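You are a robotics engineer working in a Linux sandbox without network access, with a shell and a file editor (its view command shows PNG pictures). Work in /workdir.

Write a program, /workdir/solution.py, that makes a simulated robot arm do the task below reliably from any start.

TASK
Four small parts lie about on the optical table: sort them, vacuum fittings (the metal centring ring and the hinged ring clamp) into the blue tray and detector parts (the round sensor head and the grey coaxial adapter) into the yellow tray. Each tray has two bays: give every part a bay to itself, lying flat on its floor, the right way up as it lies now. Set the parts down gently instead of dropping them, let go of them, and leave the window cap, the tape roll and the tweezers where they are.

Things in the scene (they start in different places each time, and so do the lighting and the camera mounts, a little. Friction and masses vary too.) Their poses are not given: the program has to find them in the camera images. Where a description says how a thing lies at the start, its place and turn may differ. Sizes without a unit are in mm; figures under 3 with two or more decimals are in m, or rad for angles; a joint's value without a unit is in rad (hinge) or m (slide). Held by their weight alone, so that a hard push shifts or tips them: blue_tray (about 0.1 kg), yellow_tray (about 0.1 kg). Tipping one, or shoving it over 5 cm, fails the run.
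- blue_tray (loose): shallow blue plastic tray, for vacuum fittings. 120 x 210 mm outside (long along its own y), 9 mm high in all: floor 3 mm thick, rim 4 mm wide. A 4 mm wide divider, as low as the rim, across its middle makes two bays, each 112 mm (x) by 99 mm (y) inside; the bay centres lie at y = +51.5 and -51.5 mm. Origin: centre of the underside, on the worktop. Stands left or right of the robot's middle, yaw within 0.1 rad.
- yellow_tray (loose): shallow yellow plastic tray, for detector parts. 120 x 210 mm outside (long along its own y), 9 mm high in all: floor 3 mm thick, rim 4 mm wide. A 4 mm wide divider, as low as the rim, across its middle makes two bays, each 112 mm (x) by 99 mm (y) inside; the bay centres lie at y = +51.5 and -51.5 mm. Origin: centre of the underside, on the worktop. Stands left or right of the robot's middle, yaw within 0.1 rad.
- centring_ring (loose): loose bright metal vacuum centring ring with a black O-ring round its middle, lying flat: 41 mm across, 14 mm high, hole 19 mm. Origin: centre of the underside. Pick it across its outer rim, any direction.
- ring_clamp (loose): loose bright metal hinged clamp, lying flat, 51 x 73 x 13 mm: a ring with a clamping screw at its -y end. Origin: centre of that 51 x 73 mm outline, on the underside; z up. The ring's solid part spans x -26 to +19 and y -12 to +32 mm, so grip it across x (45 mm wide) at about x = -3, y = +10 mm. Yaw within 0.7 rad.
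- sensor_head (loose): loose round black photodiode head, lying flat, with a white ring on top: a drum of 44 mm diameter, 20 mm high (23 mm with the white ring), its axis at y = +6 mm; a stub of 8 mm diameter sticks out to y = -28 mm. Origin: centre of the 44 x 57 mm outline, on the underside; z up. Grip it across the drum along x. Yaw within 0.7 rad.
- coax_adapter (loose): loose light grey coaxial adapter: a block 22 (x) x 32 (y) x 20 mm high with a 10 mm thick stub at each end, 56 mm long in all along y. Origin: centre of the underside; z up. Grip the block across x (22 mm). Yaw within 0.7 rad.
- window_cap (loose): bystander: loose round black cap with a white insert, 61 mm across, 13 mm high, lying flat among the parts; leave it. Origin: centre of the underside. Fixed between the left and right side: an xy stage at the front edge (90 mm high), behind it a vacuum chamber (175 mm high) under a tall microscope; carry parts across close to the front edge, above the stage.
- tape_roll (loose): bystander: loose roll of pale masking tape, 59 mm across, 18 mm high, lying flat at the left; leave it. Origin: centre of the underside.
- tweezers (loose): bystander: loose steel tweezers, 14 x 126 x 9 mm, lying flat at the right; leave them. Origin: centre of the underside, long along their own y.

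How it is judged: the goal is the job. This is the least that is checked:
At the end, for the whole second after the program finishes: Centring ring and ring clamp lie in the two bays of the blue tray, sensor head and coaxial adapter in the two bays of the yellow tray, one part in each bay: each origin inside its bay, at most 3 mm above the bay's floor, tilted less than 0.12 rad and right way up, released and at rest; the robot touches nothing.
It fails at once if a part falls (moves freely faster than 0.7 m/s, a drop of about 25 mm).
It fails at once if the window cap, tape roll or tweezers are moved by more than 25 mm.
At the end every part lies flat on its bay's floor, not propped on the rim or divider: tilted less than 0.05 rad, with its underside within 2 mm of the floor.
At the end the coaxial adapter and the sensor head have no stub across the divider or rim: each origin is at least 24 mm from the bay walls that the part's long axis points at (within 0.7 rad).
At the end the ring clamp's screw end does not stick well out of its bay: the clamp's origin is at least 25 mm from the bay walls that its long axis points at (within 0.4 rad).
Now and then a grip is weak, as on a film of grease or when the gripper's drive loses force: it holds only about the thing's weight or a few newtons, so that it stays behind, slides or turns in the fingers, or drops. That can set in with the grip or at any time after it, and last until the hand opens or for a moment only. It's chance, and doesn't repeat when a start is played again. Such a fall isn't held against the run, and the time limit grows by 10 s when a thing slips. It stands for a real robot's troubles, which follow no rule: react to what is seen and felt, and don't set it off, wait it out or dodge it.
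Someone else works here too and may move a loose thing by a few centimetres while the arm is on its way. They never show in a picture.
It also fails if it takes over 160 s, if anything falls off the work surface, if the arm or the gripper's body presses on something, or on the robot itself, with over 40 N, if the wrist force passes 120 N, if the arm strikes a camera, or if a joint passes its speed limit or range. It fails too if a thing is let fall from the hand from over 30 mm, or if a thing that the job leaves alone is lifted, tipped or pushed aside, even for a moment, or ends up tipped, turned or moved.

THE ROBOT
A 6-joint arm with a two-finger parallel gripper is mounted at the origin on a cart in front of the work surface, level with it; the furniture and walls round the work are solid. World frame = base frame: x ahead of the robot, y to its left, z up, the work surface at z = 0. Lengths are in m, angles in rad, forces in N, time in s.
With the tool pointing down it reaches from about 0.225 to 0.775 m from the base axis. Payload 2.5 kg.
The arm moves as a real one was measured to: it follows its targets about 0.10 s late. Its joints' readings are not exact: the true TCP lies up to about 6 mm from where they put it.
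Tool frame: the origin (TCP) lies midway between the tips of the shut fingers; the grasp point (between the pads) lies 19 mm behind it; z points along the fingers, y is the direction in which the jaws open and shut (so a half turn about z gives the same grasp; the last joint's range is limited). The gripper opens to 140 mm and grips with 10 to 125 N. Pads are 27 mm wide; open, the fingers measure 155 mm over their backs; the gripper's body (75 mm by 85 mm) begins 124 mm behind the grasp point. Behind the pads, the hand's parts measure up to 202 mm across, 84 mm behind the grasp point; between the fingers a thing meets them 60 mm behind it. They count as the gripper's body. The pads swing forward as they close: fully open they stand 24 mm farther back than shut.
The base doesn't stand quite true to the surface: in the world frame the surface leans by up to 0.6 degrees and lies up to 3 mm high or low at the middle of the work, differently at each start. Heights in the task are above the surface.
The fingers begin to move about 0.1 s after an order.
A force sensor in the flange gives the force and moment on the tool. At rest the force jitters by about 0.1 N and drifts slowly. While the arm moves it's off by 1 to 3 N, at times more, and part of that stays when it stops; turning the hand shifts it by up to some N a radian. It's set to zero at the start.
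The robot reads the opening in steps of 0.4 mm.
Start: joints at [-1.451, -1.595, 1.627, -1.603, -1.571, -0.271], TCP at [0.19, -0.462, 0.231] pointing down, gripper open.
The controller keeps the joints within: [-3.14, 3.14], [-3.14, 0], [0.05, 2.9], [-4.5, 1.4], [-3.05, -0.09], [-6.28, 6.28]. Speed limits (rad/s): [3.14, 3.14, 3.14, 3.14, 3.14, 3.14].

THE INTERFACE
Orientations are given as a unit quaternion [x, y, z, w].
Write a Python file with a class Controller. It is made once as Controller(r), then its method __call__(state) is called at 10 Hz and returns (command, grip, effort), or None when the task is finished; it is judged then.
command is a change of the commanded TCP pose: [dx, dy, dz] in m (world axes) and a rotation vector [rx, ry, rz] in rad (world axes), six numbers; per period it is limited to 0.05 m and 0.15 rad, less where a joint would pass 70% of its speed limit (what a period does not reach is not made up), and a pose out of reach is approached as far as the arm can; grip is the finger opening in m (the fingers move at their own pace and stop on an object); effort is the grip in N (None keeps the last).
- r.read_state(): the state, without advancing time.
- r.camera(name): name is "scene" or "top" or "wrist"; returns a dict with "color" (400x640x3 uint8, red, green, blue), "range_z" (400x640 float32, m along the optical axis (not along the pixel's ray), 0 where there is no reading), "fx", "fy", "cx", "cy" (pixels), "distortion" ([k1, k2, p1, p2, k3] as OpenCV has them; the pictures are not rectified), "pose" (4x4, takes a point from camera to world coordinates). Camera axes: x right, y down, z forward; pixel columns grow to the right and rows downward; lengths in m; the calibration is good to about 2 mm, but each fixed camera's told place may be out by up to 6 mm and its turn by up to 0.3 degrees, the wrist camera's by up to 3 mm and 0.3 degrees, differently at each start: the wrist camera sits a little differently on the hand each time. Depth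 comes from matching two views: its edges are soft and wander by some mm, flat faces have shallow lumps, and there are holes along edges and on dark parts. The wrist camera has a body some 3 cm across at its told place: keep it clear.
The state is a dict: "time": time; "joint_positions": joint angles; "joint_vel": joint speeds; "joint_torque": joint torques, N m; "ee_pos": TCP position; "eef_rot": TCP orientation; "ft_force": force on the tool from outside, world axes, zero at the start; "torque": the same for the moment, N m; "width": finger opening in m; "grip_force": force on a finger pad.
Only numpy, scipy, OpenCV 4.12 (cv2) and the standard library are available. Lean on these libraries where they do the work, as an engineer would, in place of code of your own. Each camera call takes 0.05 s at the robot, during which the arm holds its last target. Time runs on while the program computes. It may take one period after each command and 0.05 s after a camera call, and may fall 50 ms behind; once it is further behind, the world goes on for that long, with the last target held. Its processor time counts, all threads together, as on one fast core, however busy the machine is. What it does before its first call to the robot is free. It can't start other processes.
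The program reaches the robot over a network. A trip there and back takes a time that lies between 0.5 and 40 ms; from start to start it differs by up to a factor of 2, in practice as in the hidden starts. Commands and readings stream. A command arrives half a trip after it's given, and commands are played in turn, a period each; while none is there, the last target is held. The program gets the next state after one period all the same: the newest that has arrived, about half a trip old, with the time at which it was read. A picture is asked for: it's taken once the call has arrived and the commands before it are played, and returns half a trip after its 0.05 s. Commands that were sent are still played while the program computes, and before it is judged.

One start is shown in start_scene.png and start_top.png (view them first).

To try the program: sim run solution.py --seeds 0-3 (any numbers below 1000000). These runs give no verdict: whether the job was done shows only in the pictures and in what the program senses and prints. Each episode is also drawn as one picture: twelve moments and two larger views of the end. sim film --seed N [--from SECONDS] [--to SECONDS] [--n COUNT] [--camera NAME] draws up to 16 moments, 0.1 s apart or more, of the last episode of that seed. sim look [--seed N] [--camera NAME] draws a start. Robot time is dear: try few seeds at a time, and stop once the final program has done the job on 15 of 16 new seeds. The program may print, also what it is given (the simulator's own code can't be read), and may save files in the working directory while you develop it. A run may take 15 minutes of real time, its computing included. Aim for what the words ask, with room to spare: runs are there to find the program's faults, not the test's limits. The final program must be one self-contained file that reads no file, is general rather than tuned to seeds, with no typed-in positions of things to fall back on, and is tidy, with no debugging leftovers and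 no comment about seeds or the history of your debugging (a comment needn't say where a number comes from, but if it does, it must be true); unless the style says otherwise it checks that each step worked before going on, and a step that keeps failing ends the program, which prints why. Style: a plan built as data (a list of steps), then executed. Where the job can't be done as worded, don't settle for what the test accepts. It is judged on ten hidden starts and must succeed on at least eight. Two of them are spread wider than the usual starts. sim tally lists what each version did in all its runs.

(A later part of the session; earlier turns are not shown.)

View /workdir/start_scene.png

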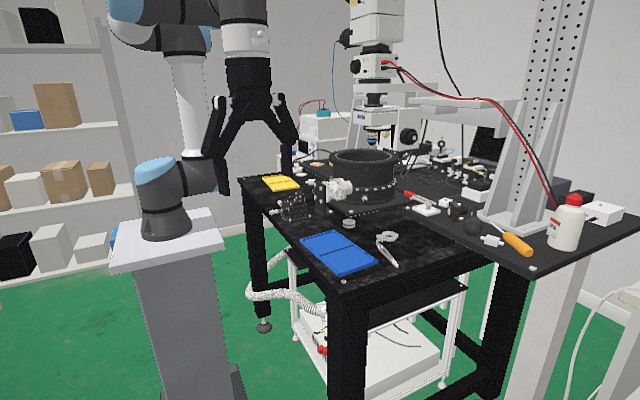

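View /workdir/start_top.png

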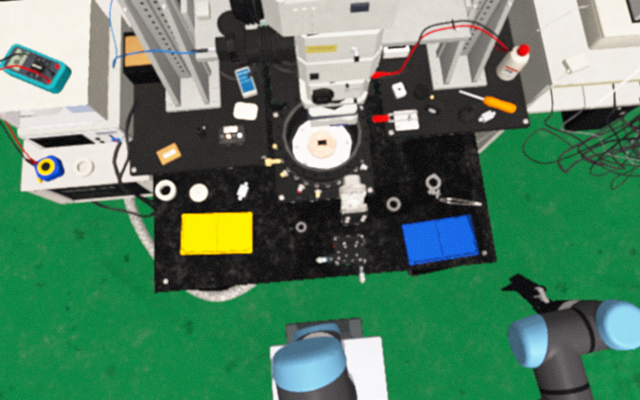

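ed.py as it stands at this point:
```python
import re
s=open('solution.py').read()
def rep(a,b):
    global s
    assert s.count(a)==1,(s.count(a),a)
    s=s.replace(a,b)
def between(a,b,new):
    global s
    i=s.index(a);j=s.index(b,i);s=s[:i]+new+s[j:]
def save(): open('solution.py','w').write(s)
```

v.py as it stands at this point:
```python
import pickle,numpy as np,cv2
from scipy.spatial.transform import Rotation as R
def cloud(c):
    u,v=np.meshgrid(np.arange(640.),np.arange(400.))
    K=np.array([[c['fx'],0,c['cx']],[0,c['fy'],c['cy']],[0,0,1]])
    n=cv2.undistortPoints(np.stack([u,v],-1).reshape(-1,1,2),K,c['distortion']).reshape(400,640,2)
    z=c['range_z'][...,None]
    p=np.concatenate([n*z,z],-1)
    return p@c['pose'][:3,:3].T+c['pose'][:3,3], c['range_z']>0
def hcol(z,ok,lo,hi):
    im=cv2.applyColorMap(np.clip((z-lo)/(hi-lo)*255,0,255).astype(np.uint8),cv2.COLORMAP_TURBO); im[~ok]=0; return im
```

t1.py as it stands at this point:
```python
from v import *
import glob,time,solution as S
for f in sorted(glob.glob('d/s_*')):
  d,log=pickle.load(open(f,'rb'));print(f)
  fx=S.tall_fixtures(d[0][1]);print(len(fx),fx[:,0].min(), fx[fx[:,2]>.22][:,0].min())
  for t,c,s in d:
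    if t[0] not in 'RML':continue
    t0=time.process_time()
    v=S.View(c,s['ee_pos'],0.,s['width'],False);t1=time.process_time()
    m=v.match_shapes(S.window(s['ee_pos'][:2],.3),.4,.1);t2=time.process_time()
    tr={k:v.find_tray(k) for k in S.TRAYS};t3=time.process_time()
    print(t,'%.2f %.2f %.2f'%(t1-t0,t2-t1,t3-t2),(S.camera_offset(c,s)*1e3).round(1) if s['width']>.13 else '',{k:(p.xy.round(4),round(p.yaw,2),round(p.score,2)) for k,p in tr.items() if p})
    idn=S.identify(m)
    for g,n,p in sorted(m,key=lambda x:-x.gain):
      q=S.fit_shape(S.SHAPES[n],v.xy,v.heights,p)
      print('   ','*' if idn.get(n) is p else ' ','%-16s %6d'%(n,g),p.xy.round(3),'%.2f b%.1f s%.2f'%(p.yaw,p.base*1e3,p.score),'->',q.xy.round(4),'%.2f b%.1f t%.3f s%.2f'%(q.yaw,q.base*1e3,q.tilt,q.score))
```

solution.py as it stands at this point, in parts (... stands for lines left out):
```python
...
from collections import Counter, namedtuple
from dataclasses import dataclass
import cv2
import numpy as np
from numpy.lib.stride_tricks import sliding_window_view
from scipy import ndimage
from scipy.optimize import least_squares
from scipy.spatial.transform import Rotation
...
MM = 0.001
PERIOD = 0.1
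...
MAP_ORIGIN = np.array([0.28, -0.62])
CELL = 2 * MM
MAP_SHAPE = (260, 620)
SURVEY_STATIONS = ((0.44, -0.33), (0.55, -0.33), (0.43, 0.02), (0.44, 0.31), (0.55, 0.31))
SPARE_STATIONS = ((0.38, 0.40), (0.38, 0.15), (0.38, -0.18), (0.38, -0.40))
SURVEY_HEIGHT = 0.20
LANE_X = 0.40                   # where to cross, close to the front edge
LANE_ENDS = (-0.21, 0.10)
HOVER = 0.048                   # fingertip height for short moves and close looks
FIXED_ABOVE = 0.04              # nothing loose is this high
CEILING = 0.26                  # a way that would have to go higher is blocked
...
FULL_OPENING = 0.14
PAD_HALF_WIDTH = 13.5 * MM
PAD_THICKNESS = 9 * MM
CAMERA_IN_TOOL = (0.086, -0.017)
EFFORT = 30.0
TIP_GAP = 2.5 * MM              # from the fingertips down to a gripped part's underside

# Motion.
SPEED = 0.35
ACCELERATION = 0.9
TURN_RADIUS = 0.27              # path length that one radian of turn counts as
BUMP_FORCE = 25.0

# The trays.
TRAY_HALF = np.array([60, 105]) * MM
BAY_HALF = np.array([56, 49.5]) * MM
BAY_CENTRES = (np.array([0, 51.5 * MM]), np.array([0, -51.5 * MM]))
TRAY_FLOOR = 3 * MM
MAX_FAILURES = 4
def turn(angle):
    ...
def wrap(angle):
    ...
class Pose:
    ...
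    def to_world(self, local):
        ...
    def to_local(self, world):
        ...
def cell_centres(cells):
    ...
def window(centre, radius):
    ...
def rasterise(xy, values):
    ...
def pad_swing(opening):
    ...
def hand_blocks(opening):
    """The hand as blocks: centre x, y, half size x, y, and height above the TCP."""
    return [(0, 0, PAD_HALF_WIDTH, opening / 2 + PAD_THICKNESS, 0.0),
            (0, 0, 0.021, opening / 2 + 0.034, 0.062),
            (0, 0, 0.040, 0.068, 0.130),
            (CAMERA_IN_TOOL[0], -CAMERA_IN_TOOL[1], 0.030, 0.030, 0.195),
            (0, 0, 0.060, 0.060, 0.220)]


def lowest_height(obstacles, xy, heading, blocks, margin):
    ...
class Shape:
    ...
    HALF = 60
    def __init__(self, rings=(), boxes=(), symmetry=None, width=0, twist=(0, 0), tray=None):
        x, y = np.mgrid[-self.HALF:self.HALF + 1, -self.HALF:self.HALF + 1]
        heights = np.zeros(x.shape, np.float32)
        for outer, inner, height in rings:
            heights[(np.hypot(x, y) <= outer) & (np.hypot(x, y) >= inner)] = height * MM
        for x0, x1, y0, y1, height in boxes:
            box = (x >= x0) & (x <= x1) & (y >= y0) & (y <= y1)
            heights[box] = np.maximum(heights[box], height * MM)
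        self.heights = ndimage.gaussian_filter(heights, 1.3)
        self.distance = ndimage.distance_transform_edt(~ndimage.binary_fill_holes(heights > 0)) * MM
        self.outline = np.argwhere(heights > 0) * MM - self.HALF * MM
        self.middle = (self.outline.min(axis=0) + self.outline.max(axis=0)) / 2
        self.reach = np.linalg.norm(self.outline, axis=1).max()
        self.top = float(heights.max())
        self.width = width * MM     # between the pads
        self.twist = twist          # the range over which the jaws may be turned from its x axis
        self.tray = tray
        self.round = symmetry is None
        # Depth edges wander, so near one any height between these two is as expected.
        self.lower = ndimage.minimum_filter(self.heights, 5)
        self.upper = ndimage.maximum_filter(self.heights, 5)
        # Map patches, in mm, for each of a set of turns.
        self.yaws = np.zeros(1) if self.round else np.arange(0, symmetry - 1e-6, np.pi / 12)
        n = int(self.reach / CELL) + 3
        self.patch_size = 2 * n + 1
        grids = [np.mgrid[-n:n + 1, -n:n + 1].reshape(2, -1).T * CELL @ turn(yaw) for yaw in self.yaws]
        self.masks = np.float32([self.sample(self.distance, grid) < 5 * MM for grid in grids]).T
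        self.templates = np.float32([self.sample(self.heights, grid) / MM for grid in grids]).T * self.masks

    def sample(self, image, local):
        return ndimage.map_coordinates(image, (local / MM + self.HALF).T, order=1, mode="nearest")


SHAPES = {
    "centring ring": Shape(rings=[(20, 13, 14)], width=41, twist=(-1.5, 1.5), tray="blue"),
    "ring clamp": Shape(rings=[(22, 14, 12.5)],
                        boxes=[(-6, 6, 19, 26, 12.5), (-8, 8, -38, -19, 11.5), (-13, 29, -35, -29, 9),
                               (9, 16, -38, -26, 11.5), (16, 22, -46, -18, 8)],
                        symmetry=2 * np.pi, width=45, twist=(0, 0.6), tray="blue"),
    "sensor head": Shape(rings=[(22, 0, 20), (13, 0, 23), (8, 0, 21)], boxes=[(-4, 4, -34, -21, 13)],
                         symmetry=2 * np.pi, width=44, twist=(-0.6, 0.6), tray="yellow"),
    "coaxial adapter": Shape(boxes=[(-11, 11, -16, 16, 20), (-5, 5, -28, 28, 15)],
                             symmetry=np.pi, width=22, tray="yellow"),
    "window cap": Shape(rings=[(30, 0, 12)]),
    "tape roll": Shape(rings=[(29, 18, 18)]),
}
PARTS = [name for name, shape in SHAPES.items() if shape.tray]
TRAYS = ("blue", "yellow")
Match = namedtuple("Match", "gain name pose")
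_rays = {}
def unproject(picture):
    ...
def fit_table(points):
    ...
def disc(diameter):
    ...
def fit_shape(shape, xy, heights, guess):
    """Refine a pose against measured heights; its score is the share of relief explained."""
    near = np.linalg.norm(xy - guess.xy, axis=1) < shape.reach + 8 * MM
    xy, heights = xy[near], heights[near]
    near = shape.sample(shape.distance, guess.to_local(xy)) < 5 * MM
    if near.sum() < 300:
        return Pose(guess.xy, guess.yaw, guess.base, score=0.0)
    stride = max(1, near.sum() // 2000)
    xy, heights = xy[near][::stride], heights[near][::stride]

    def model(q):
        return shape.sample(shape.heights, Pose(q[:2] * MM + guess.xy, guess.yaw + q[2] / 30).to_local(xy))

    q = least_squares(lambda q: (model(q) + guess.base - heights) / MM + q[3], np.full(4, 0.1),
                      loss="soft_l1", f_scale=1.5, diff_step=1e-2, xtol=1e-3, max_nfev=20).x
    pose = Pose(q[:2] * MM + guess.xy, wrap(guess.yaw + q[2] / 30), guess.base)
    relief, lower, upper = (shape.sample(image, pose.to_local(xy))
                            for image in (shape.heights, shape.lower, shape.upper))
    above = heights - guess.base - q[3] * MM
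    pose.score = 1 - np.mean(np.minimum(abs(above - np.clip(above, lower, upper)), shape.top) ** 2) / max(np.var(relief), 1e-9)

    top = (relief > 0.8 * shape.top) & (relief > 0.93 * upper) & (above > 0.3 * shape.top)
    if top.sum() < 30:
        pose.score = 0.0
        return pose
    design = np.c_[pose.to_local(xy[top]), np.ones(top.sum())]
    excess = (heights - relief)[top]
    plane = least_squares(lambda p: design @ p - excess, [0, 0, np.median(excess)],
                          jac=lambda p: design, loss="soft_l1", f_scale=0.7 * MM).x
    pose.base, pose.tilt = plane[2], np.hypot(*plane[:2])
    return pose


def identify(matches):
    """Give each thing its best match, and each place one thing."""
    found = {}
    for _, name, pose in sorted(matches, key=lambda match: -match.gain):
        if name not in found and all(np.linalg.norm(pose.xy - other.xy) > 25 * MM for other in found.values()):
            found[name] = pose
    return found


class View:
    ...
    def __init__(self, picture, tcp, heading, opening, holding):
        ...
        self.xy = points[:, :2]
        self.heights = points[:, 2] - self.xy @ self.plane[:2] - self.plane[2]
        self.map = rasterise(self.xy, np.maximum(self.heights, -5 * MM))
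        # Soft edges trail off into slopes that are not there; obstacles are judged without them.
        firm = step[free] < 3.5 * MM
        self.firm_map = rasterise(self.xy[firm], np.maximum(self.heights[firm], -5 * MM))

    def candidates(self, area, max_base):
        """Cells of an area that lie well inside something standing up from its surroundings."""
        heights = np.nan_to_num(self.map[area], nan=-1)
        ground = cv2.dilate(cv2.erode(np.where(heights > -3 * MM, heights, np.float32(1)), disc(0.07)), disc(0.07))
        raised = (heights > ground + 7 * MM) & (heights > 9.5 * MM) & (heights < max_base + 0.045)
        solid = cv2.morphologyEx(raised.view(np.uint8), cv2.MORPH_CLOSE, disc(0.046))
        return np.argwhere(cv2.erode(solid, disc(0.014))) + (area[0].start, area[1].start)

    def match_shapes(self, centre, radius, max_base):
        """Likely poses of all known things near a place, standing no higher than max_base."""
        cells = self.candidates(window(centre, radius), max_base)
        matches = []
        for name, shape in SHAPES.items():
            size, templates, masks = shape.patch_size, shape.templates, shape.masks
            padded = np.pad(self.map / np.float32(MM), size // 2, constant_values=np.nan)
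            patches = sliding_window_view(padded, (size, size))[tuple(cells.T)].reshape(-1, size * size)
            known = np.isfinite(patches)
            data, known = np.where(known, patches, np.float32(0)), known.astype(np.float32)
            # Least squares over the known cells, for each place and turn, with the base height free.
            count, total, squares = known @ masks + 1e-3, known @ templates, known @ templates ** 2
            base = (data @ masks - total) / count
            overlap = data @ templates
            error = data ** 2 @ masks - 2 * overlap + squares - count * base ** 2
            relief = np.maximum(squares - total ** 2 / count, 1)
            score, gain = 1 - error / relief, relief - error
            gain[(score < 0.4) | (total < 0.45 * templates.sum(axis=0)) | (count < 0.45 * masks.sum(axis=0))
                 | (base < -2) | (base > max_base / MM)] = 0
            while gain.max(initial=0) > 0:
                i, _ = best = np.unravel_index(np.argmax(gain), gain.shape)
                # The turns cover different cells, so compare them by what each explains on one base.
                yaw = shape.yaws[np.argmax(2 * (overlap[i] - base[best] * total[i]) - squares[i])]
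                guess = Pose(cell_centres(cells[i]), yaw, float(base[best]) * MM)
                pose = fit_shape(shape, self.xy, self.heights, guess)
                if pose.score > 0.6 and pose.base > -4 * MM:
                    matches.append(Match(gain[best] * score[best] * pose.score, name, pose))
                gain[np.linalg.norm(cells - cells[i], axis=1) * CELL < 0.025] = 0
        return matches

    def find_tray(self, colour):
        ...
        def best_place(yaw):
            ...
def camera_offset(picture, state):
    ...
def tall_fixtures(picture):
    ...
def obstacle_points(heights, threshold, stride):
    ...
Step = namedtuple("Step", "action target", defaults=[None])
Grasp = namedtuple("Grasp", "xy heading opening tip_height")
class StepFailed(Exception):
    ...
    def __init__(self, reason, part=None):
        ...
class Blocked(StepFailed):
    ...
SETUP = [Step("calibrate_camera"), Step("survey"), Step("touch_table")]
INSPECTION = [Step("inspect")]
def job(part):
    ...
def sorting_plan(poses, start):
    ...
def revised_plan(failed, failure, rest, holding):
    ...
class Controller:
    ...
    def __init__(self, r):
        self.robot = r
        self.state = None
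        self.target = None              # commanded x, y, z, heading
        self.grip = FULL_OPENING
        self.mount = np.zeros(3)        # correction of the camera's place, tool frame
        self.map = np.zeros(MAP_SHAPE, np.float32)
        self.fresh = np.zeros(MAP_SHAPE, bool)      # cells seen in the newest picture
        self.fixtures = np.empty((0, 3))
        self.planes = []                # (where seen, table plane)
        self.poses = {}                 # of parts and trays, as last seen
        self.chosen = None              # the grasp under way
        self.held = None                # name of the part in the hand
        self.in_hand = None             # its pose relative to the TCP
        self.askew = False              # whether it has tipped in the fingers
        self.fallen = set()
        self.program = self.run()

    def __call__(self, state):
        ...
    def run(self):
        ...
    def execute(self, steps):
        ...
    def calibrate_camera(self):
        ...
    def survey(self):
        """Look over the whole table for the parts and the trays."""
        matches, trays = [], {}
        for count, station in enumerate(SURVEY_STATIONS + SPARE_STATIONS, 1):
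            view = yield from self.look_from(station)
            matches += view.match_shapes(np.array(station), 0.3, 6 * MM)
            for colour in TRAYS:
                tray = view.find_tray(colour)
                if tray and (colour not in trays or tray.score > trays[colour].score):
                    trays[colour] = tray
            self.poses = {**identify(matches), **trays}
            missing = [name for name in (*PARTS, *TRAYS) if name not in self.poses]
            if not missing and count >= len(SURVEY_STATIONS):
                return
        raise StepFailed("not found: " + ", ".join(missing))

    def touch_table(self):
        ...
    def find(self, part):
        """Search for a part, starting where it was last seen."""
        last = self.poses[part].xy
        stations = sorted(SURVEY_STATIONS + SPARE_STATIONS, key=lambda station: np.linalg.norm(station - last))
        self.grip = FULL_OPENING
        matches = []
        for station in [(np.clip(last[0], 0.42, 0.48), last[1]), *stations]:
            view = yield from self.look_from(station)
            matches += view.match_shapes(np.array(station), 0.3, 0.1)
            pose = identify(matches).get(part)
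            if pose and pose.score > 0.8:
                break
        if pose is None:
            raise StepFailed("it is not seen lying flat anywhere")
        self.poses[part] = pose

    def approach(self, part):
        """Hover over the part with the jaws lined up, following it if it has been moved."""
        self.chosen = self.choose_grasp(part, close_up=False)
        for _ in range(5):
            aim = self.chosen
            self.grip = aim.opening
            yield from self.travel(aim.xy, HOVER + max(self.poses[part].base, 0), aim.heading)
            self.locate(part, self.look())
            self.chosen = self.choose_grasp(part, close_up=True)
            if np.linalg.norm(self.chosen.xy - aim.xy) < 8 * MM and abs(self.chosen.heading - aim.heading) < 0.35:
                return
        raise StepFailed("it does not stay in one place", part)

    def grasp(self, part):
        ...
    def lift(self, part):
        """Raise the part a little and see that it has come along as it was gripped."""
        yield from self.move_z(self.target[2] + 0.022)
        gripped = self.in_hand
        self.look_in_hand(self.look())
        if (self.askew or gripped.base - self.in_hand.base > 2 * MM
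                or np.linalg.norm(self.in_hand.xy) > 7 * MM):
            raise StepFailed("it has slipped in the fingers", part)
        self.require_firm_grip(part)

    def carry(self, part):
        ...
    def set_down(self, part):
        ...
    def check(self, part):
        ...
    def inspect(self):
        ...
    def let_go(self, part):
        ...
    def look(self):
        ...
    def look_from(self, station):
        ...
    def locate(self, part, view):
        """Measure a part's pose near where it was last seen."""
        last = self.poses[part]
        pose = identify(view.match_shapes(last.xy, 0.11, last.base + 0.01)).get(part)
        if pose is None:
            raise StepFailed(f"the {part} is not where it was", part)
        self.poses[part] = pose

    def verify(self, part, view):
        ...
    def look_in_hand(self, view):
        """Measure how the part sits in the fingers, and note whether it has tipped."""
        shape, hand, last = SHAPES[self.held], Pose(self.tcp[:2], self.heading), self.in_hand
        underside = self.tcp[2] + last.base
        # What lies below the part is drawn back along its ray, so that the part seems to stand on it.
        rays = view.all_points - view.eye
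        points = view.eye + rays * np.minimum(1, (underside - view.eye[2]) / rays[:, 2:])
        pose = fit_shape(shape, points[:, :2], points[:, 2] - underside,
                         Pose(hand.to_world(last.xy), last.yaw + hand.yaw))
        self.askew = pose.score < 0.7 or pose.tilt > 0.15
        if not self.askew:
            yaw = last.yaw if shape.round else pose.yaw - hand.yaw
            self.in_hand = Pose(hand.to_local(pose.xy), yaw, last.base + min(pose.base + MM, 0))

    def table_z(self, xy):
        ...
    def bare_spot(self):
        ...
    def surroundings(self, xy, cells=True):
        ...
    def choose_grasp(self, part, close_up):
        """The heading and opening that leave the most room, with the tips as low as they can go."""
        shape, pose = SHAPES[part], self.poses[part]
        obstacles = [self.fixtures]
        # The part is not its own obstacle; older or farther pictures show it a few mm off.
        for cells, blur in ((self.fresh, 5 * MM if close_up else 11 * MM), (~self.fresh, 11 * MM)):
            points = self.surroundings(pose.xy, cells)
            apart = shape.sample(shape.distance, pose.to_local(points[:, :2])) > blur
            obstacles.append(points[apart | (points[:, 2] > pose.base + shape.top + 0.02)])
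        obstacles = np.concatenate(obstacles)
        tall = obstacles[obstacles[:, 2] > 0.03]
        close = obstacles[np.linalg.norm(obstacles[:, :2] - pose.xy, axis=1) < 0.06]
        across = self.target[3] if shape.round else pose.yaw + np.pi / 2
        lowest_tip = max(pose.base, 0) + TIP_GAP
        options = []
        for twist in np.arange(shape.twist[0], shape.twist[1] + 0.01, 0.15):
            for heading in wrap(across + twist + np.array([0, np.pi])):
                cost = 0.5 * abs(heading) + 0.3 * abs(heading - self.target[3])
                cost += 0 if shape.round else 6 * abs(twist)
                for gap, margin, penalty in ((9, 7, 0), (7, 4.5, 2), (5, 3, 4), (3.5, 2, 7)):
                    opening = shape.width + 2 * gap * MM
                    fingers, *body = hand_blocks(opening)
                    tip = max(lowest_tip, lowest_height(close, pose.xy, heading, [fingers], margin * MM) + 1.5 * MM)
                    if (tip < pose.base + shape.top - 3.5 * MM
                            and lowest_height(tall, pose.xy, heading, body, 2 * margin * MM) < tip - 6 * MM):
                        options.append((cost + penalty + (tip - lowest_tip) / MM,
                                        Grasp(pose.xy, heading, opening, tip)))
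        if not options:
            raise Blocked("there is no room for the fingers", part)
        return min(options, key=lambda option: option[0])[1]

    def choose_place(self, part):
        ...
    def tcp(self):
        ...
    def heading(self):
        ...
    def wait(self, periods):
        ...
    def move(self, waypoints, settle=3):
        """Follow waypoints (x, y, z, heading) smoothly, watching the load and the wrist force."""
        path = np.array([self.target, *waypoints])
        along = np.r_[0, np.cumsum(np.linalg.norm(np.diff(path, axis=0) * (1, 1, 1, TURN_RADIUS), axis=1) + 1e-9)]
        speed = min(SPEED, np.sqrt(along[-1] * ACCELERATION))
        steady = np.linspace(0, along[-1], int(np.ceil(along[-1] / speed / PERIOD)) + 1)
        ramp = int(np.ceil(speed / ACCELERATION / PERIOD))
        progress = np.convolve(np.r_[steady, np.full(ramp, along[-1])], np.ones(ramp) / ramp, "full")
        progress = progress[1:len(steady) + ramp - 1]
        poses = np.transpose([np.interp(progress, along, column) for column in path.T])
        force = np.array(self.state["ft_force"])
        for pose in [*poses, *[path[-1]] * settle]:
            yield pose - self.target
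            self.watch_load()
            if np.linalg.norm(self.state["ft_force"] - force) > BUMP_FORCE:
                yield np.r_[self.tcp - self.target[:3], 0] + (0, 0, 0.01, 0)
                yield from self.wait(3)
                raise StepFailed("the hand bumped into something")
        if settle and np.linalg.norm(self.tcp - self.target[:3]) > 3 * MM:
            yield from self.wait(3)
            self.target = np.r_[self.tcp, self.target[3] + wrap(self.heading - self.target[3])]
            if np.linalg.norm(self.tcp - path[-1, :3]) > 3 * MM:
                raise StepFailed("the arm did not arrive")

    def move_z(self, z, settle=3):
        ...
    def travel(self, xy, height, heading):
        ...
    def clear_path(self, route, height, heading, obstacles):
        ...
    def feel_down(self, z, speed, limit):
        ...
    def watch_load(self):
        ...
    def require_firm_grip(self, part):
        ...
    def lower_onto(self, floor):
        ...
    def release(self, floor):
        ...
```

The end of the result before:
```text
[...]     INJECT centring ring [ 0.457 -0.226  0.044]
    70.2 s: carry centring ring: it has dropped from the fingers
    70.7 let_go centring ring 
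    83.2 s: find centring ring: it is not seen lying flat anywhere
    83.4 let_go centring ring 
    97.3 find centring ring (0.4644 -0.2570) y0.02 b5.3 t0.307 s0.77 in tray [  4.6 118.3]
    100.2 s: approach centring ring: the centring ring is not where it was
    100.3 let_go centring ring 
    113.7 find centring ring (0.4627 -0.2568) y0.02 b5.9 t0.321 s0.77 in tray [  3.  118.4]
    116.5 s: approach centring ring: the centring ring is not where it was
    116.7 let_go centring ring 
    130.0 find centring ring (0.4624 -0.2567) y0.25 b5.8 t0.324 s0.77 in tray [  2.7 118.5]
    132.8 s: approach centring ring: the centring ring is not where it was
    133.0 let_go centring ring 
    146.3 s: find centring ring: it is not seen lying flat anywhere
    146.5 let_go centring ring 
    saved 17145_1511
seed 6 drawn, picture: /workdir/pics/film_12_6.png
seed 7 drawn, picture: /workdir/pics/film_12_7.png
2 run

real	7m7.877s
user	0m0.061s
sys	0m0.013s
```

```bash
cd /workdir; cat > e6.py <<'E'
from ed import *
between("    above = heights - guess.base - q[3] * MM","def identify",'''    ground = guess.base + q[3] * MM

    # The underside is the plane that the top faces, less their own height, lie on.
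    top = (relief > 0.8 * shape.top) & (relief > 0.93 * upper) & (heights > ground + 0.3 * shape.top)
    if top.sum() < 30:
        return Pose(guess.xy, guess.yaw, guess.base, score=0.0)
    design = np.c_[pose.to_local(xy), np.ones(len(xy))]
    plane = least_squares(lambda p: design[top] @ p - (heights - relief)[top], [0, 0, ground],
                          jac=lambda p: design[top], loss="soft_l1", f_scale=0.7 * MM).x
    pose.base, pose.tilt = plane[2], np.hypot(*plane[:2])

    underside = design @ plane
    lowest = np.where(lower > shape.top / 2, underside, min(ground, underside.min())) + lower
    highest = np.where(upper > shape.top / 2, underside, ground) + upper
    errors = np.minimum(abs(heights - np.clip(heights, lowest, highest)), shape.top)
    pose.score = 1 - np.mean(errors ** 2) / np.var(relief)
    return pose


''')
rep("(score < 0.4)","(score < 0.25)")
rep('''                    tip = max(lowest_tip, lowest_height(close, pose.xy, heading, [fingers], margin * MM) + 1.5 * MM)
                    if (tip < pose.base + shape.top - 3.5 * MM
                            and lowest_height(tall, pose.xy, heading, body, 2 * margin * MM) < tip - 6 * MM):
''','''                    tip = max(lowest_tip,
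                              lowest_height(close, pose.xy, heading, [fingers], margin * MM) + 1.5 * MM,
                              lowest_height(tall, pose.xy, heading, body, 2 * margin * MM) + 5 * MM)
                    if tip < pose.base + shape.top - 3.5 * MM:
''')
rep("(0, 0, 0.021, opening / 2 + 0.034, 0.062),","(0, 0, 0.021, opening / 2 + 0.020, 0.062),\n            (0, 0, 0.021, opening / 2 + 0.034, 0.070),\n            (0, 0, 0.021, opening / 4 + 0.050, 0.095),")
rep('''        if (self.askew or gripped.base - self.in_hand.base > 2 * MM
                or np.linalg.norm(self.in_hand.xy) > 7 * MM):
''','''        slid = gripped.base - self.in_hand.base > 2 * MM or np.linalg.norm(self.in_hand.xy) > 7 * MM
        lay_flat = self.poses[part].tilt < 0.08
        if lay_flat and (slid or self.askew):
''')
rep("SPEED = 0.35\n","SPEED = 0.35\nCARRY_SPEED = 0.22              # slower, so that a part that slips out does not tumble far\n")
rep("speed = min(SPEED,","speed = min(CARRY_SPEED if self.held else SPEED,")
save()
E
python3 e6.py; cat > t2.py <<'E'
from v import *
import glob,time,sys,solution as S
def load(f):
    n,c,st,mount,held,cur=pickle.load(open(f,'rb'))
    c['range_z']=(c['range_z']/2e4).astype(np.float32);c['pose']=c['pose'].copy();c['pose'][:3,3]+=R.from_quat(st['eef_rot']).apply(mount)
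    x=R.from_quat(st['eef_rot']).apply([1,0,0])
    return n,c,st,held,cur,np.arctan2(x[1],x[0])
if __name__=='__main__':
  ims=[]
  for f in sorted(glob.glob('d/r_%s_*.pic'%sys.argv[1])):
    n,c,st,held,cur,h=load(f)
    if n!='wrist' or not float(sys.argv[2])<st['time']<float(sys.argv[3]):continue
    v=S.View(c,st['ee_pos'],h,st['width'],held is not None);t0=time.process_time()
    m=v.match_shapes(st['ee_pos'][:2],.3,.1);idn=S.identify(m)
    print('%.1f'%st['time'],cur,st['ee_pos'].round(2),'cpu %.2f'%(time.process_time()-t0),{k:int(np.percentile(t,99)) for k,t in v.tints.items()})
    for g,n,p in sorted(m,key=lambda x:-x.gain): print('   ','*' if idn.get(n) is p else ' ','%-16s %6d'%(n,g),p.xy.round(4),'%.2f b%.1f t%.3f s%.2f'%(p.yaw,p.base*1e3,p.tilt,p.score))
    mm=v.map[S.window(np.array([.48,st['ee_pos'][1]]),.15)][::-1,::-1]
    ims.append(np.hstack([c['color'][...,::-1],cv2.resize(hcol(np.nan_to_num(mm),np.isfinite(mm),-.002,.03),(400,400),interpolation=0)]))
  cv2.imwrite('m.png',np.vstack(ims[:1]+ims[-1:]))
E
export OPENBLAS_NUM_THREADS=1; python3 t2.py 17145_1511 0 8.5;  python3 t2.py 17145_1511 83 100.3
```

View /workdir/m.png

```text
0.1 ('calibrate_camera',) [ 0.19 -0.46  0.23] cpu 0.08 {'blue': 163, 'yellow': 4}
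2.1 ('survey',) [ 0.44 -0.33  0.2 ] cpu 0.54 {'blue': 161, 'yellow': 7}
    * centring ring      8873 [ 0.4542 -0.2124] -0.39 b-0.5 t0.004 s1.00
3.3 ('survey',) [ 0.55 -0.33  0.2 ] cpu 0.57 {'blue': 160, 'yellow': 7}
    * ring clamp         9327 [ 0.6274 -0.2998] -0.12 b-1.3 t0.024 s0.98
    * centring ring      3486 [ 0.4548 -0.2146] -0.02 b-0.7 t0.011 s0.99
      centring ring       852 [ 0.6281 -0.3   ] -0.09 b-3.8 t0.100 s0.84
5.2 ('survey',) [0.43 0.02 0.2 ] cpu 0.63 {'blue': 142, 'yellow': 125}
    * sensor head       26412 [0.4294 0.0318] -1.96 b-0.2 t0.021 s1.00
    * centring ring      5654 [ 0.4596 -0.213 ] -0.05 b-0.5 t0.002 s0.98
      ring clamp         1845 [ 0.4611 -0.2142] 2.38 b-0.6 t0.096 s0.85
      coaxial adapter    1417 [0.4306 0.0301] 2.32 b1.6 t0.050 s0.71
6.8 ('survey',) [0.44 0.31 0.2 ] cpu 0.12 {'blue': 1, 'yellow': 126}
    * sensor head       21865 [0.4338 0.0293] -0.55 b-0.0 t0.028 s0.99
7.9 ('survey',) [0.55 0.31 0.2 ] cpu 0.56 {'blue': 1, 'yellow': 124}
    * tape roll         36607 [0.6108 0.4273] 0.00 b-0.3 t0.003 s1.00
    * sensor head       21145 [0.4348 0.028 ] -0.06 b0.1 t0.045 s1.00
    * coaxial adapter   20911 [0.6095 0.3195] 0.19 b-0.3 t0.020 s1.00
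    * window cap        12789 [0.6129 0.1893] 0.01 b-0.7 t0.012 s0.99
      coaxial adapter    1218 [0.4386 0.0262] 2.80 b2.1 t0.022 s0.76
83.2 ('find', 'centring ring') [0.38 0.4  0.2 ] cpu 0.23 {'blue': 1, 'yellow': 125}
    * sensor head       26705 [0.4893 0.2115] -1.45 b2.8 t0.027 s1.00
    * coaxial adapter   19511 [0.4755 0.3109] 1.73 b4.7 t0.074 s1.00
      coaxial adapter    2172 [0.4862 0.2116] 0.04 b4.6 t0.026 s0.82
86.1 ('find', 'centring ring') [ 0.46 -0.32  0.2 ] cpu 0.46 {'blue': 158, 'yellow': 7}
    * centring ring      2051 [ 0.4644 -0.257 ] 0.01 b5.3 t0.307 s0.99
86.9 ('find', 'centring ring') [ 0.44 -0.33  0.19] cpu 0.23 {'blue': 161, 'yellow': 7}
    * centring ring      2055 [ 0.4625 -0.257 ] -0.01 b6.0 t0.328 s1.00
88.0 ('find', 'centring ring') [ 0.55 -0.33  0.2 ] cpu 0.56 {'blue': 159, 'yellow': 7}
    * ring clamp         9269 [ 0.6273 -0.2997] -0.12 b-1.2 t0.035 s0.98
    * sensor head        6970 [ 0.4615 -0.2601] -1.24 b-2.4 t0.306 s0.74
      coaxial adapter    1770 [ 0.4662 -0.2662] 2.13 b1.5 t0.328 s0.84
      centring ring      1180 [ 0.6275 -0.2997] -0.04 b-3.3 t0.087 s0.88
89.5 ('find', 'centring ring') [ 0.38 -0.4   0.19] cpu 0.29 {'blue': 155, 'yellow': 6}
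    * centring ring      1008 [ 0.4626 -0.2565] -0.01 b6.0 t0.338 s1.00
90.9 ('find', 'centring ring') [ 0.38 -0.18  0.2 ] cpu 0.20 {'blue': 154, 'yellow': 6}
    * coaxial adapter    6033 [ 0.5081 -0.1099] 0.01 b92.8 t0.253 s0.91
92.2 ('find', 'centring ring') [0.43 0.02 0.2 ] cpu 0.58 {'blue': 61, 'yellow': 126}
    * sensor head       27669 [0.4827 0.212 ] -1.56 b2.8 t0.016 s1.00
      sensor head       10633 [0.4683 0.322 ] 1.50 b1.7 t0.158 s0.96
    * coaxial adapter   10274 [0.4697 0.314 ] 1.68 b4.7 t0.070 s0.92
      coaxial adapter    2109 [0.481  0.2144] 1.64 b4.6 t0.035 s0.80
93.5 ('find', 'centring ring') [0.38 0.15 0.2 ] cpu 0.31 {'blue': 2, 'yellow': 124}
    * sensor head       37443 [0.4851 0.2135] -1.55 b2.9 t0.015 s1.00
    * coaxial adapter   18051 [0.4711 0.3145] 1.72 b4.6 t0.069 s1.00
      sensor head        3238 [0.4721 0.3178] -1.27 b2.5 t0.083 s0.62
      coaxial adapter    2761 [0.4823 0.2158] 1.71 b4.7 t0.020 s0.85
94.8 ('find', 'centring ring') [0.44 0.31 0.2 ] cpu 0.11 {'blue': 1, 'yellow': 126}
    * sensor head       32390 [0.4876 0.211 ] -1.44 b2.8 t0.030 s1.00
    * coaxial adapter   17646 [0.4731 0.3115] 1.72 b4.6 t0.051 s1.00
95.8 ('find', 'centring ring') [0.55 0.31 0.2 ] cpu 0.51 {'blue': 1, 'yellow': 126}
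    * tape roll         40361 [0.6107 0.4275] 0.11 b-0.2 t0.001 s1.00
    * sensor head       26741 [0.4896 0.2089] -1.50 b2.8 t0.006 s1.00
    * coaxial adapter   21842 [0.4748 0.3092] 1.75 b4.4 t0.016 s1.00
    * window cap        13467 [0.6137 0.1893] 0.03 b-0.8 t0.012 s0.99
      coaxial adapter    1731 [0.4857 0.212 ] 2.24 b4.5 t0.020 s0.85
97.3 ('find', 'centring ring') [0.38 0.4  0.2 ] cpu 0.20 {'blue': 1, 'yellow': 125}
    * sensor head       27910 [0.4895 0.2113] -1.45 b3.0 t0.022 s1.00
    * coaxial adapter   19207 [0.4751 0.3102] 1.70 b4.8 t0.074 s1.00
      coaxial adapter    1347 [0.4883 0.2108] -0.01 b4.9 t0.010 s0.66
100.2 ('approach', 'centring ring') [ 0.46 -0.26  0.05] cpu 0.12 {'blue': 164, 'yellow': 7}
```

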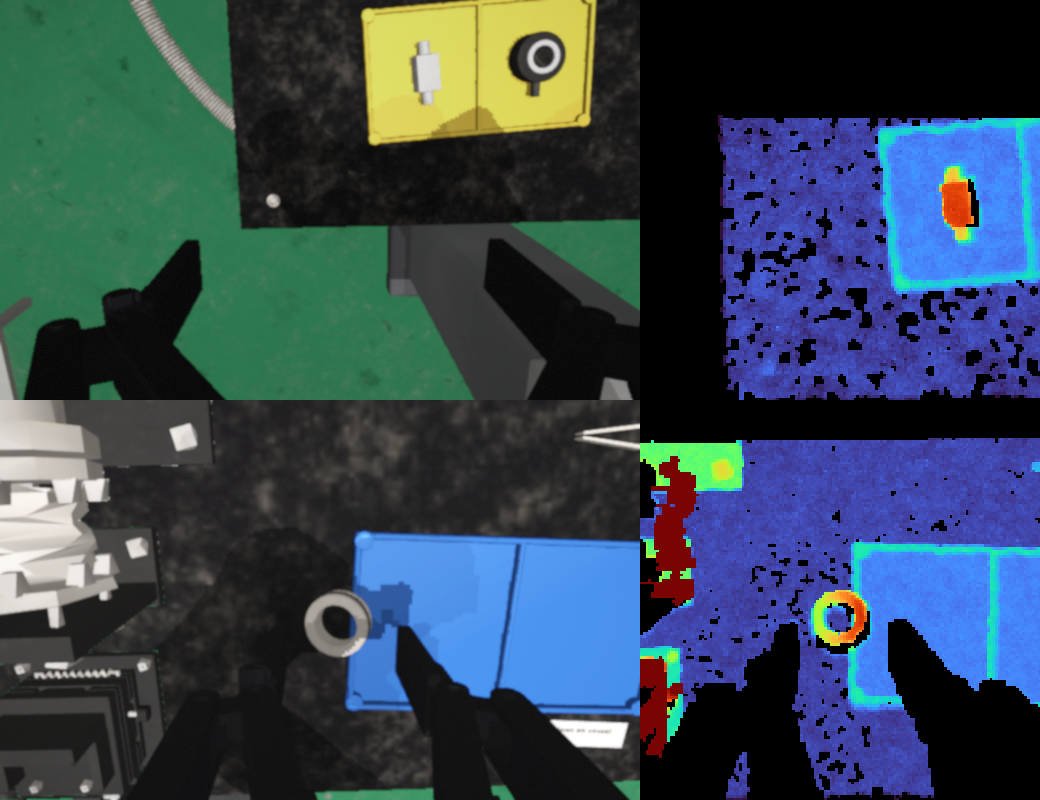

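```bash
cd /workdir; cat > e7.py <<'E'
from ed import *
between("        # Map patches, in mm","    def sample(",'''        self.patch_size = 2 * int(self.reach / CELL) + 7
        yaws = [0.0] if self.round else np.arange(0, symmetry - 1e-6, np.pi / 12)
        self.flat = self.make_patches(yaws, [heights])
        self.flat_or_propped = self.make_patches(yaws, [heights] + [self.prop(heights, x, y, k * np.pi / 4)
                                                                    for k in range(8)])

    @staticmethod
    def prop(heights, x, y, direction):
        """The heights when one side rests on a tray's rim."""
        along = x * np.cos(direction) + y * np.sin(direction)
        solid = heights > 0
        return heights + solid * 11 * MM * (along - along[solid].min()) / np.ptp(along[solid])

    def make_patches(self, yaws, images):
        """How each image shows in a map at each turn: turns, heights in mm and masks, as columns."""
        half = self.patch_size // 2
        grid = np.mgrid[-half:half + 1, -half:half + 1].reshape(2, -1).T * CELL
        columns = [(yaw, ndimage.gaussian_filter(image, 1.3)) for image in images for yaw in yaws]
        masks = np.float32([self.sample(self.distance, grid @ turn(yaw)) < 5 * MM for yaw, _ in columns]).T
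        heights = np.float32([self.sample(image, grid @ turn(yaw)) / MM for yaw, image in columns]).T
        return [yaw for yaw, _ in columns], heights * masks, masks

''')
between("    def match_shapes(","            padded =",'''    def match_shapes(self, centre, radius, fallen=()):
        """Likely poses of all known things near a place; fallen parts need not lie flat."""
        cells = self.candidates(window(centre, radius))
        matches = []
        for name, shape in SHAPES.items():
            yaws, templates, masks = shape.flat_or_propped if name in fallen else shape.flat
            max_base = 16 if name in fallen else 7
            size = shape.patch_size
''')
rep("def candidates(self, area, max_base)","def candidates(self, area)")
rep("(heights < max_base + 0.045)","(heights < FIXED_ABOVE)")
rep("(base > max_base / MM)","(base > max_base)")
rep("shape.yaws[np.argmax","yaws[np.argmax")
rep("(score < 0.25)","(score < 0.45)")
rep("pose.score > 0.6 and pose.base > -4 * MM","pose.score > 0.85 and pose.base > -3 * MM")
rep("view.match_shapes(np.array(station), 0.3, 6 * MM)","view.match_shapes(np.array(station), 0.3)")
rep("view.match_shapes(last.xy, 0.11, last.base + 0.01)","view.match_shapes(self.poses[part].xy, 0.11, self.disturbed & {part})")
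rep("        last = self.poses[part]\n        pose = identify","        pose = identify")
between("        matches = []\n        for station in [(np.clip","    def approach",'''        self.disturbed.add(part)
        others = [Match(np.inf, name, pose) for name, pose in self.poses.items() if name in SHAPES and name != part]
        for station in [(np.clip(last[0], 0.42, 0.48), last[1]), *stations]:
            view = yield from self.look_from(station)
            pose = identify(others + view.match_shapes(np.array(station), 0.3, {part})).get(part)
            if pose:
                self.poses[part] = pose
                return
        raise StepFailed("it is not to be seen on the table")

''')
rep("        self.fallen = set()\n","        self.disturbed = set()          # parts that may no longer lie flat\n        self.fallen = set()             # parts that have dropped from the fingers\n")
rep("def match_shapes(self, centre, radius, fallen=()):\n        \"\"\"Likely poses of all known things near a place; fallen parts need not lie flat.","def match_shapes(self, centre, radius, disturbed=()):\n        \"\"\"Likely poses of all known things near a place; disturbed parts need not lie flat.")
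s_=None
rep("if name in fallen else shape.flat","if name in disturbed else shape.flat");rep("16 if name in fallen","16 if name in disturbed")
rep("self.askew = pose.score < 0.7 or","self.askew = pose.score < 0.8 or pose.base < -8 * MM or")
save()
E
python3 e7.py; sed -i "s/,.3,.1);idn/,.3,set(sys.argv[4:]));idn/" t2.py; export OPENBLAS_NUM_THREADS=1; time python3 -c "import solution"; python3 t2.py 17145_1511 0 8.5;  python3 t2.py 17145_1511 70 101 "centring ring";  python3 t2.py 17145_1512 0 90 "ring clamp" "coaxial adapter" "sensor head" | grep -v '\*.*s\(1.00\|0.9[5-9]\)'
```

```text
0.1 ('calibrate_camera',) [ 0.19 -0.46  0.23] cpu 0.08 {'blue': 163, 'yellow': 4}
2.1 ('survey',) [ 0.44 -0.33  0.2 ] cpu 0.08 {'blue': 161, 'yellow': 7}
    * centring ring      8873 [ 0.4542 -0.2124] -0.39 b-0.5 t0.004 s1.00
3.3 ('survey',) [ 0.55 -0.33  0.2 ] cpu 0.15 {'blue': 160, 'yellow': 7}
    * ring clamp         9327 [ 0.6274 -0.2998] -0.12 b-1.3 t0.024 s0.98
    * centring ring      3486 [ 0.4548 -0.2146] -0.02 b-0.7 t0.011 s0.99
5.2 ('survey',) [0.43 0.02 0.2 ] cpu 0.15 {'blue': 142, 'yellow': 125}
    * sensor head       26412 [0.4294 0.0318] -1.96 b-0.2 t0.021 s1.00
    * centring ring      5654 [ 0.4596 -0.213 ] -0.05 b-0.5 t0.002 s0.98
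6.8 ('survey',) [0.44 0.31 0.2 ] cpu 0.08 {'blue': 1, 'yellow': 126}
    * sensor head       21865 [0.4338 0.0293] -0.55 b-0.0 t0.028 s0.99
7.9 ('survey',) [0.55 0.31 0.2 ] cpu 0.40 {'blue': 1, 'yellow': 124}
    * tape roll         36607 [0.6108 0.4273] 0.00 b-0.3 t0.003 s1.00
    * sensor head       21145 [0.4348 0.028 ] -0.06 b0.1 t0.045 s1.00
    * coaxial adapter   20911 [0.6095 0.3195] 0.19 b-0.3 t0.020 s1.00
    * window cap        12789 [0.6129 0.1893] 0.01 b-0.7 t0.012 s0.99
71.8 ('find', 'centring ring') [ 0.46 -0.32  0.2 ] cpu 0.07 {'blue': 159, 'yellow': 7}
    * centring ring     14648 [ 0.4638 -0.2573] -0.09 b5.5 t0.325 s1.00
72.6 ('find', 'centring ring') [ 0.44 -0.33  0.19] cpu 0.09 {'blue': 161, 'yellow': 7}
    * centring ring     15189 [ 0.4625 -0.2566] -0.00 b5.8 t0.327 s1.00
73.8 ('find', 'centring ring') [ 0.55 -0.33  0.2 ] cpu 0.17 {'blue': 160, 'yellow': 7}
    * centring ring     12031 [ 0.4633 -0.2595] 0.73 b5.5 t0.299 s0.99
    * ring clamp         9628 [ 0.6271 -0.2996] -0.12 b-1.3 t0.022 s0.98
75.3 ('find', 'centring ring') [ 0.38 -0.4   0.19] cpu 0.20 {'blue': 155, 'yellow': 6}
    * centring ring     13103 [ 0.4624 -0.2567] -0.30 b5.7 t0.309 s0.99
76.6 ('find', 'centring ring') [ 0.38 -0.18  0.2 ] cpu 0.11 {'blue': 154, 'yellow': 6}
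    * centring ring     17026 [ 0.4657 -0.2561] 0.02 b5.7 t0.308 s0.98
78.1 ('find', 'centring ring') [0.43 0.02 0.2 ] cpu 0.28 {'blue': 60, 'yellow': 126}
    * sensor head       28442 [0.4821 0.2121] -1.58 b2.9 t0.038 s1.00
    * coaxial adapter   11885 [0.4691 0.3144] 1.64 b4.2 t0.119 s0.93
      sensor head       10444 [0.471  0.3235] -1.16 b-1.1 t0.368 s0.96
    * centring ring      6400 [ 0.4684 -0.2571] -0.17 b5.0 t0.268 s0.85
79.4 ('find', 'centring ring') [0.38 0.15 0.2 ] cpu 0.14 {'blue': 2, 'yellow': 124}
    * sensor head       31870 [0.4848 0.2134] -1.52 b3.0 t0.017 s1.00
    * coaxial adapter   16825 [0.4714 0.314 ] 1.75 b4.7 t0.042 s0.97
80.7 ('find', 'centring ring') [0.44 0.31 0.2 ] cpu 0.12 {'blue': 1, 'yellow': 126}
    * sensor head       32045 [0.4876 0.2106] -1.47 b2.8 t0.026 s1.00
    * coaxial adapter   19982 [0.4728 0.3116] 1.72 b4.2 t0.030 s1.00
81.8 ('find', 'centring ring') [0.55 0.31 0.2 ] cpu 0.40 {'blue': 1, 'yellow': 126}
    * tape roll         38471 [0.6107 0.4275] -0.01 b-0.1 t0.005 s1.00
    * sensor head       28437 [0.4897 0.2087] -1.52 b2.7 t0.016 s1.00
    * coaxial adapter   19527 [0.4741 0.309 ] 1.71 b4.7 t0.005 s1.00
    * window cap        13162 [0.6127 0.1899] -0.00 b-0.7 t0.009 s0.99
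83.2 ('find', 'centring ring') [0.38 0.4  0.2 ] cpu 0.14 {'blue': 1, 'yellow': 125}
    * sensor head       26705 [0.4893 0.2115] -1.45 b2.8 t0.027 s1.00
    * coaxial adapter   19511 [0.4755 0.3109] 1.73 b4.7 t0.074 s1.00
86.1 ('find', 'centring ring') [ 0.46 -0.32  0.2 ] cpu 0.09 {'blue': 158, 'yellow': 7}
    * centring ring     16118 [ 0.4644 -0.257 ] 0.01 b5.3 t0.307 s0.99
86.9 ('find', 'centring ring') [ 0.44 -0.33  0.19] cpu 0.08 {'blue': 161, 'yellow': 7}
    * centring ring     16752 [ 0.4625 -0.257 ] -0.01 b6.0 t0.328 s1.00
88.0 ('find', 'centring ring') [ 0.55 -0.33  0.2 ] cpu 0.21 {'blue': 159, 'yellow': 7}
    * centring ring      9679 [ 0.4633 -0.2597] 0.28 b5.6 t0.313 s0.99
    * ring clamp         9269 [ 0.6273 -0.2997] -0.12 b-1.2 t0.035 s0.98
89.5 ('find', 'centring ring') [ 0.38 -0.4   0.19] cpu 0.16 {'blue': 155, 'yellow': 6}
    * centring ring     13954 [ 0.4626 -0.2564] -0.01 b6.0 t0.339 s1.00
90.9 ('find', 'centring ring') [ 0.38 -0.18  0.2 ] cpu 0.08 {'blue': 154, 'yellow': 6}
    * centring ring     15001 [ 0.4662 -0.2556] -0.03 b5.6 t0.320 s0.98
92.2 ('find', 'centring ring') [0.43 0.02 0.2 ] cpu 0.28 {'blue': 61, 'yellow': 126}
    * sensor head       27669 [0.4827 0.212 ] -1.56 b2.8 t0.016 s1.00
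      sensor head       10633 [0.4683 0.322 ] 1.50 b1.7 t0.158 s0.96
    * coaxial adapter   10274 [0.4697 0.314 ] 1.68 b4.7 t0.070 s0.92
93.5 ('find', 'centring ring') [0.38 0.15 0.2 ] cpu 0.14 {'blue': 2, 'yellow': 124}
    * sensor head       37443 [0.4851 0.2135] -1.55 b2.9 t0.015 s1.00
    * coaxial adapter   18051 [0.4711 0.3145] 1.72 b4.6 t0.069 s1.00
94.8 ('find', 'centring ring') [0.44 0.31 0.2 ] cpu 0.14 {'blue': 1, 'yellow': 126}
    * sensor head       32390 [0.4876 0.211 ] -1.44 b2.8 t0.030 s1.00
    * coaxial adapter   17646 [0.4731 0.3115] 1.72 b4.6 t0.051 s1.00
95.8 ('find', 'centring ring') [0.55 0.31 0.2 ] cpu 0.33 {'blue': 1, 'yellow': 126}
    * tape roll         40361 [0.6107 0.4275] 0.11 b-0.2 t0.001 s1.00
    * sensor head       26741 [0.4896 0.2089] -1.50 b2.8 t0.006 s1.00
    * coaxial adapter   21842 [0.4748 0.3092] 1.75 b4.4 t0.016 s1.00
    * window cap        13467 [0.6137 0.1893] 0.03 b-0.8 t0.012 s0.99
97.3 ('find', 'centring ring') [0.38 0.4  0.2 ] cpu 0.12 {'blue': 1, 'yellow': 125}
    * sensor head       27910 [0.4895 0.2113] -1.45 b3.0 t0.022 s1.00
    * coaxial adapter   19207 [0.4751 0.3102] 1.70 b4.8 t0.074 s1.00
100.2 ('approach', 'centring ring') [ 0.46 -0.26  0.05] cpu 0.08 {'blue': 164, 'yellow': 7}
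    * centring ring     14606 [ 0.4649 -0.2574] 0.02 b6.2 t0.344 s0.99
0.1 ('calibrate_camera',) [ 0.19 -0.46  0.23] cpu 0.01 {'blue': 3, 'yellow': 129}
2.2 ('survey',) [ 0.44 -0.33  0.2 ] cpu 0.04 {'blue': 1, 'yellow': 130}
3.3 ('survey',) [ 0.55 -0.33  0.2 ] cpu 0.41 {'blue': 1, 'yellow': 131}
5.1 ('survey',) [0.43 0.02 0.21] cpu 0.31 {'blue': 161, 'yellow': 7}
6.8 ('survey',) [0.44 0.31 0.21] cpu 0.31 {'blue': 152, 'yellow': 6}
8.0 ('survey',) [0.55 0.31 0.2 ] cpu 0.66 {'blue': 155, 'yellow': 7}
9.2 ('touch_table',) [0.53 0.4  0.05] cpu 0.42 {'blue': 164, 'yellow': 6}
13.9 ('approach', 'ring clamp') [0.56 0.31 0.05] cpu 0.42 {'blue': 167, 'yellow': 26}
17.4 ('lift', 'ring clamp') [0.56 0.31 0.03] cpu 0.37 {'blue': 163, 'yellow': 8}
      coaxial adapter    5172 [0.6212 0.3931] 1.19 b-3.0 t0.167 s0.86
20.2 ('find', 'ring clamp') [0.46 0.29 0.2 ] cpu 0.38 {'blue': 152, 'yellow': 6}
    * ring clamp         9765 [0.5057 0.306 ] -2.04 b-1.4 t0.025 s0.93
21.5 ('approach', 'ring clamp') [0.51 0.31 0.05] cpu 0.37 {'blue': 158, 'yellow': 7}
25.0 ('lift', 'ring clamp') [0.51 0.3  0.03] cpu 0.35 {'blue': 164, 'yellow': 7}
    * ring clamp         5007 [0.4243 0.131 ] 0.25 b1.2 t0.039 s0.87
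      centring ring      3478 [0.4262 0.1314] -0.19 b0.3 t0.016 s0.99
26.3 ('carry', 'ring clamp') [0.43 0.29 0.06] cpu 0.11 {'blue': 161, 'yellow': 6}
30.4 ('check', 'ring clamp') [0.43 0.29 0.07] cpu 0.25 {'blue': 160, 'yellow': 6}
31.8 ('approach', 'coaxial adapter') [0.54 0.18 0.05] cpu 0.27 {'blue': 150, 'yellow': 6}
35.4 ('lift', 'coaxial adapter') [0.53 0.18 0.02] cpu 0.20 {'blue': 156, 'yellow': 6}
38.5 ('find', 'coaxial adapter') [ 0.42 -0.1   0.2 ] cpu 0.39 {'blue': 3, 'yellow': 131}
41.0 ('approach', 'sensor head') [ 0.61 -0.35  0.05] cpu 0.46 {'blue': 2, 'yellow': 131}
    * sensor head       24910 [ 0.6127 -0.3486] 2.63 b-0.1 t0.015 s0.88
44.6 ('lift', 'sensor head') [ 0.61 -0.35  0.02] cpu 0.24 {'blue': 2, 'yellow': 130}
47.4 ('find', 'sensor head') [ 0.48 -0.35  0.2 ] cpu 0.34 {'blue': 1, 'yellow': 130}
48.9 ('approach', 'sensor head') [ 0.56 -0.33  0.05] cpu 0.38 {'blue': 2, 'yellow': 130}
50.0 ('approach', 'sensor head') [ 0.57 -0.33  0.05] cpu 0.38 {'blue': 2, 'yellow': 131}
    * sensor head       26941 [ 0.5647 -0.3297] 2.41 b-0.1 t0.015 s0.92
53.6 ('lift', 'sensor head') [ 0.57 -0.33  0.02] cpu 0.21 {'blue': 2, 'yellow': 105}
55.1 ('carry', 'sensor head') [ 0.45 -0.35  0.06] cpu 0.03 {'blue': 3, 'yellow': 131}
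59.3 ('check', 'sensor head') [ 0.45 -0.36  0.07] cpu 0.18 {'blue': 3, 'yellow': 131}
61.5 ('approach', 'centring ring') [0.42 0.14 0.05] cpu 0.58 {'blue': 150, 'yellow': 7}
65.0 ('lift', 'centring ring') [0.42 0.13 0.03] cpu 0.39 {'blue': 160, 'yellow': 6}
    * coaxial adapter   22353 [ 0.4325 -0.0142] 1.48 b1.9 t0.051 s0.91
      sensor head       11766 [ 0.4307 -0.0213] 1.84 b0.1 t0.045 s0.90
66.7 ('carry', 'centring ring') [0.42 0.39 0.06] cpu 0.47 {'blue': 165, 'yellow': 5}
68.4 ('find', 'centring ring') [0.42 0.39 0.2 ] cpu 0.33 {'blue': 161, 'yellow': 5}
69.9 ('approach', 'centring ring') [0.43 0.39 0.05] cpu 0.16 {'blue': 160, 'yellow': 6}
71.2 ('approach', 'centring ring') [0.44 0.39 0.05] cpu 0.44 {'blue': 153, 'yellow': 8}
75.0 ('lift', 'centring ring') [0.44 0.39 0.03] cpu 0.14 {'blue': 151, 'yellow': 8}
    * ring clamp        15075 [0.4351 0.2905] -0.50 b2.3 t0.036 s0.94
76.8 ('carry', 'centring ring') [0.42 0.39 0.06] cpu 0.20 {'blue': 165, 'yellow': 5}
80.7 ('check', 'centring ring') [0.42 0.39 0.07] cpu 0.47 {'blue': 165, 'yellow': 5}
82.7 ('find', 'coaxial adapter') [ 0.43 -0.01  0.2 ] cpu 0.37 {'blue': 158, 'yellow': 83}
83.4 ('find', 'coaxial adapter') [ 0.43 -0.01  0.2 ] cpu 0.18 {'blue': 158, 'yellow': 100}
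84.2 ('find', 'coaxial adapter') [ 0.43 -0.01  0.2 ] cpu 0.30 {'blue': 157, 'yellow': 102}

real	0m1.223s
user	0m1.056s
sys	0m0.149s
```

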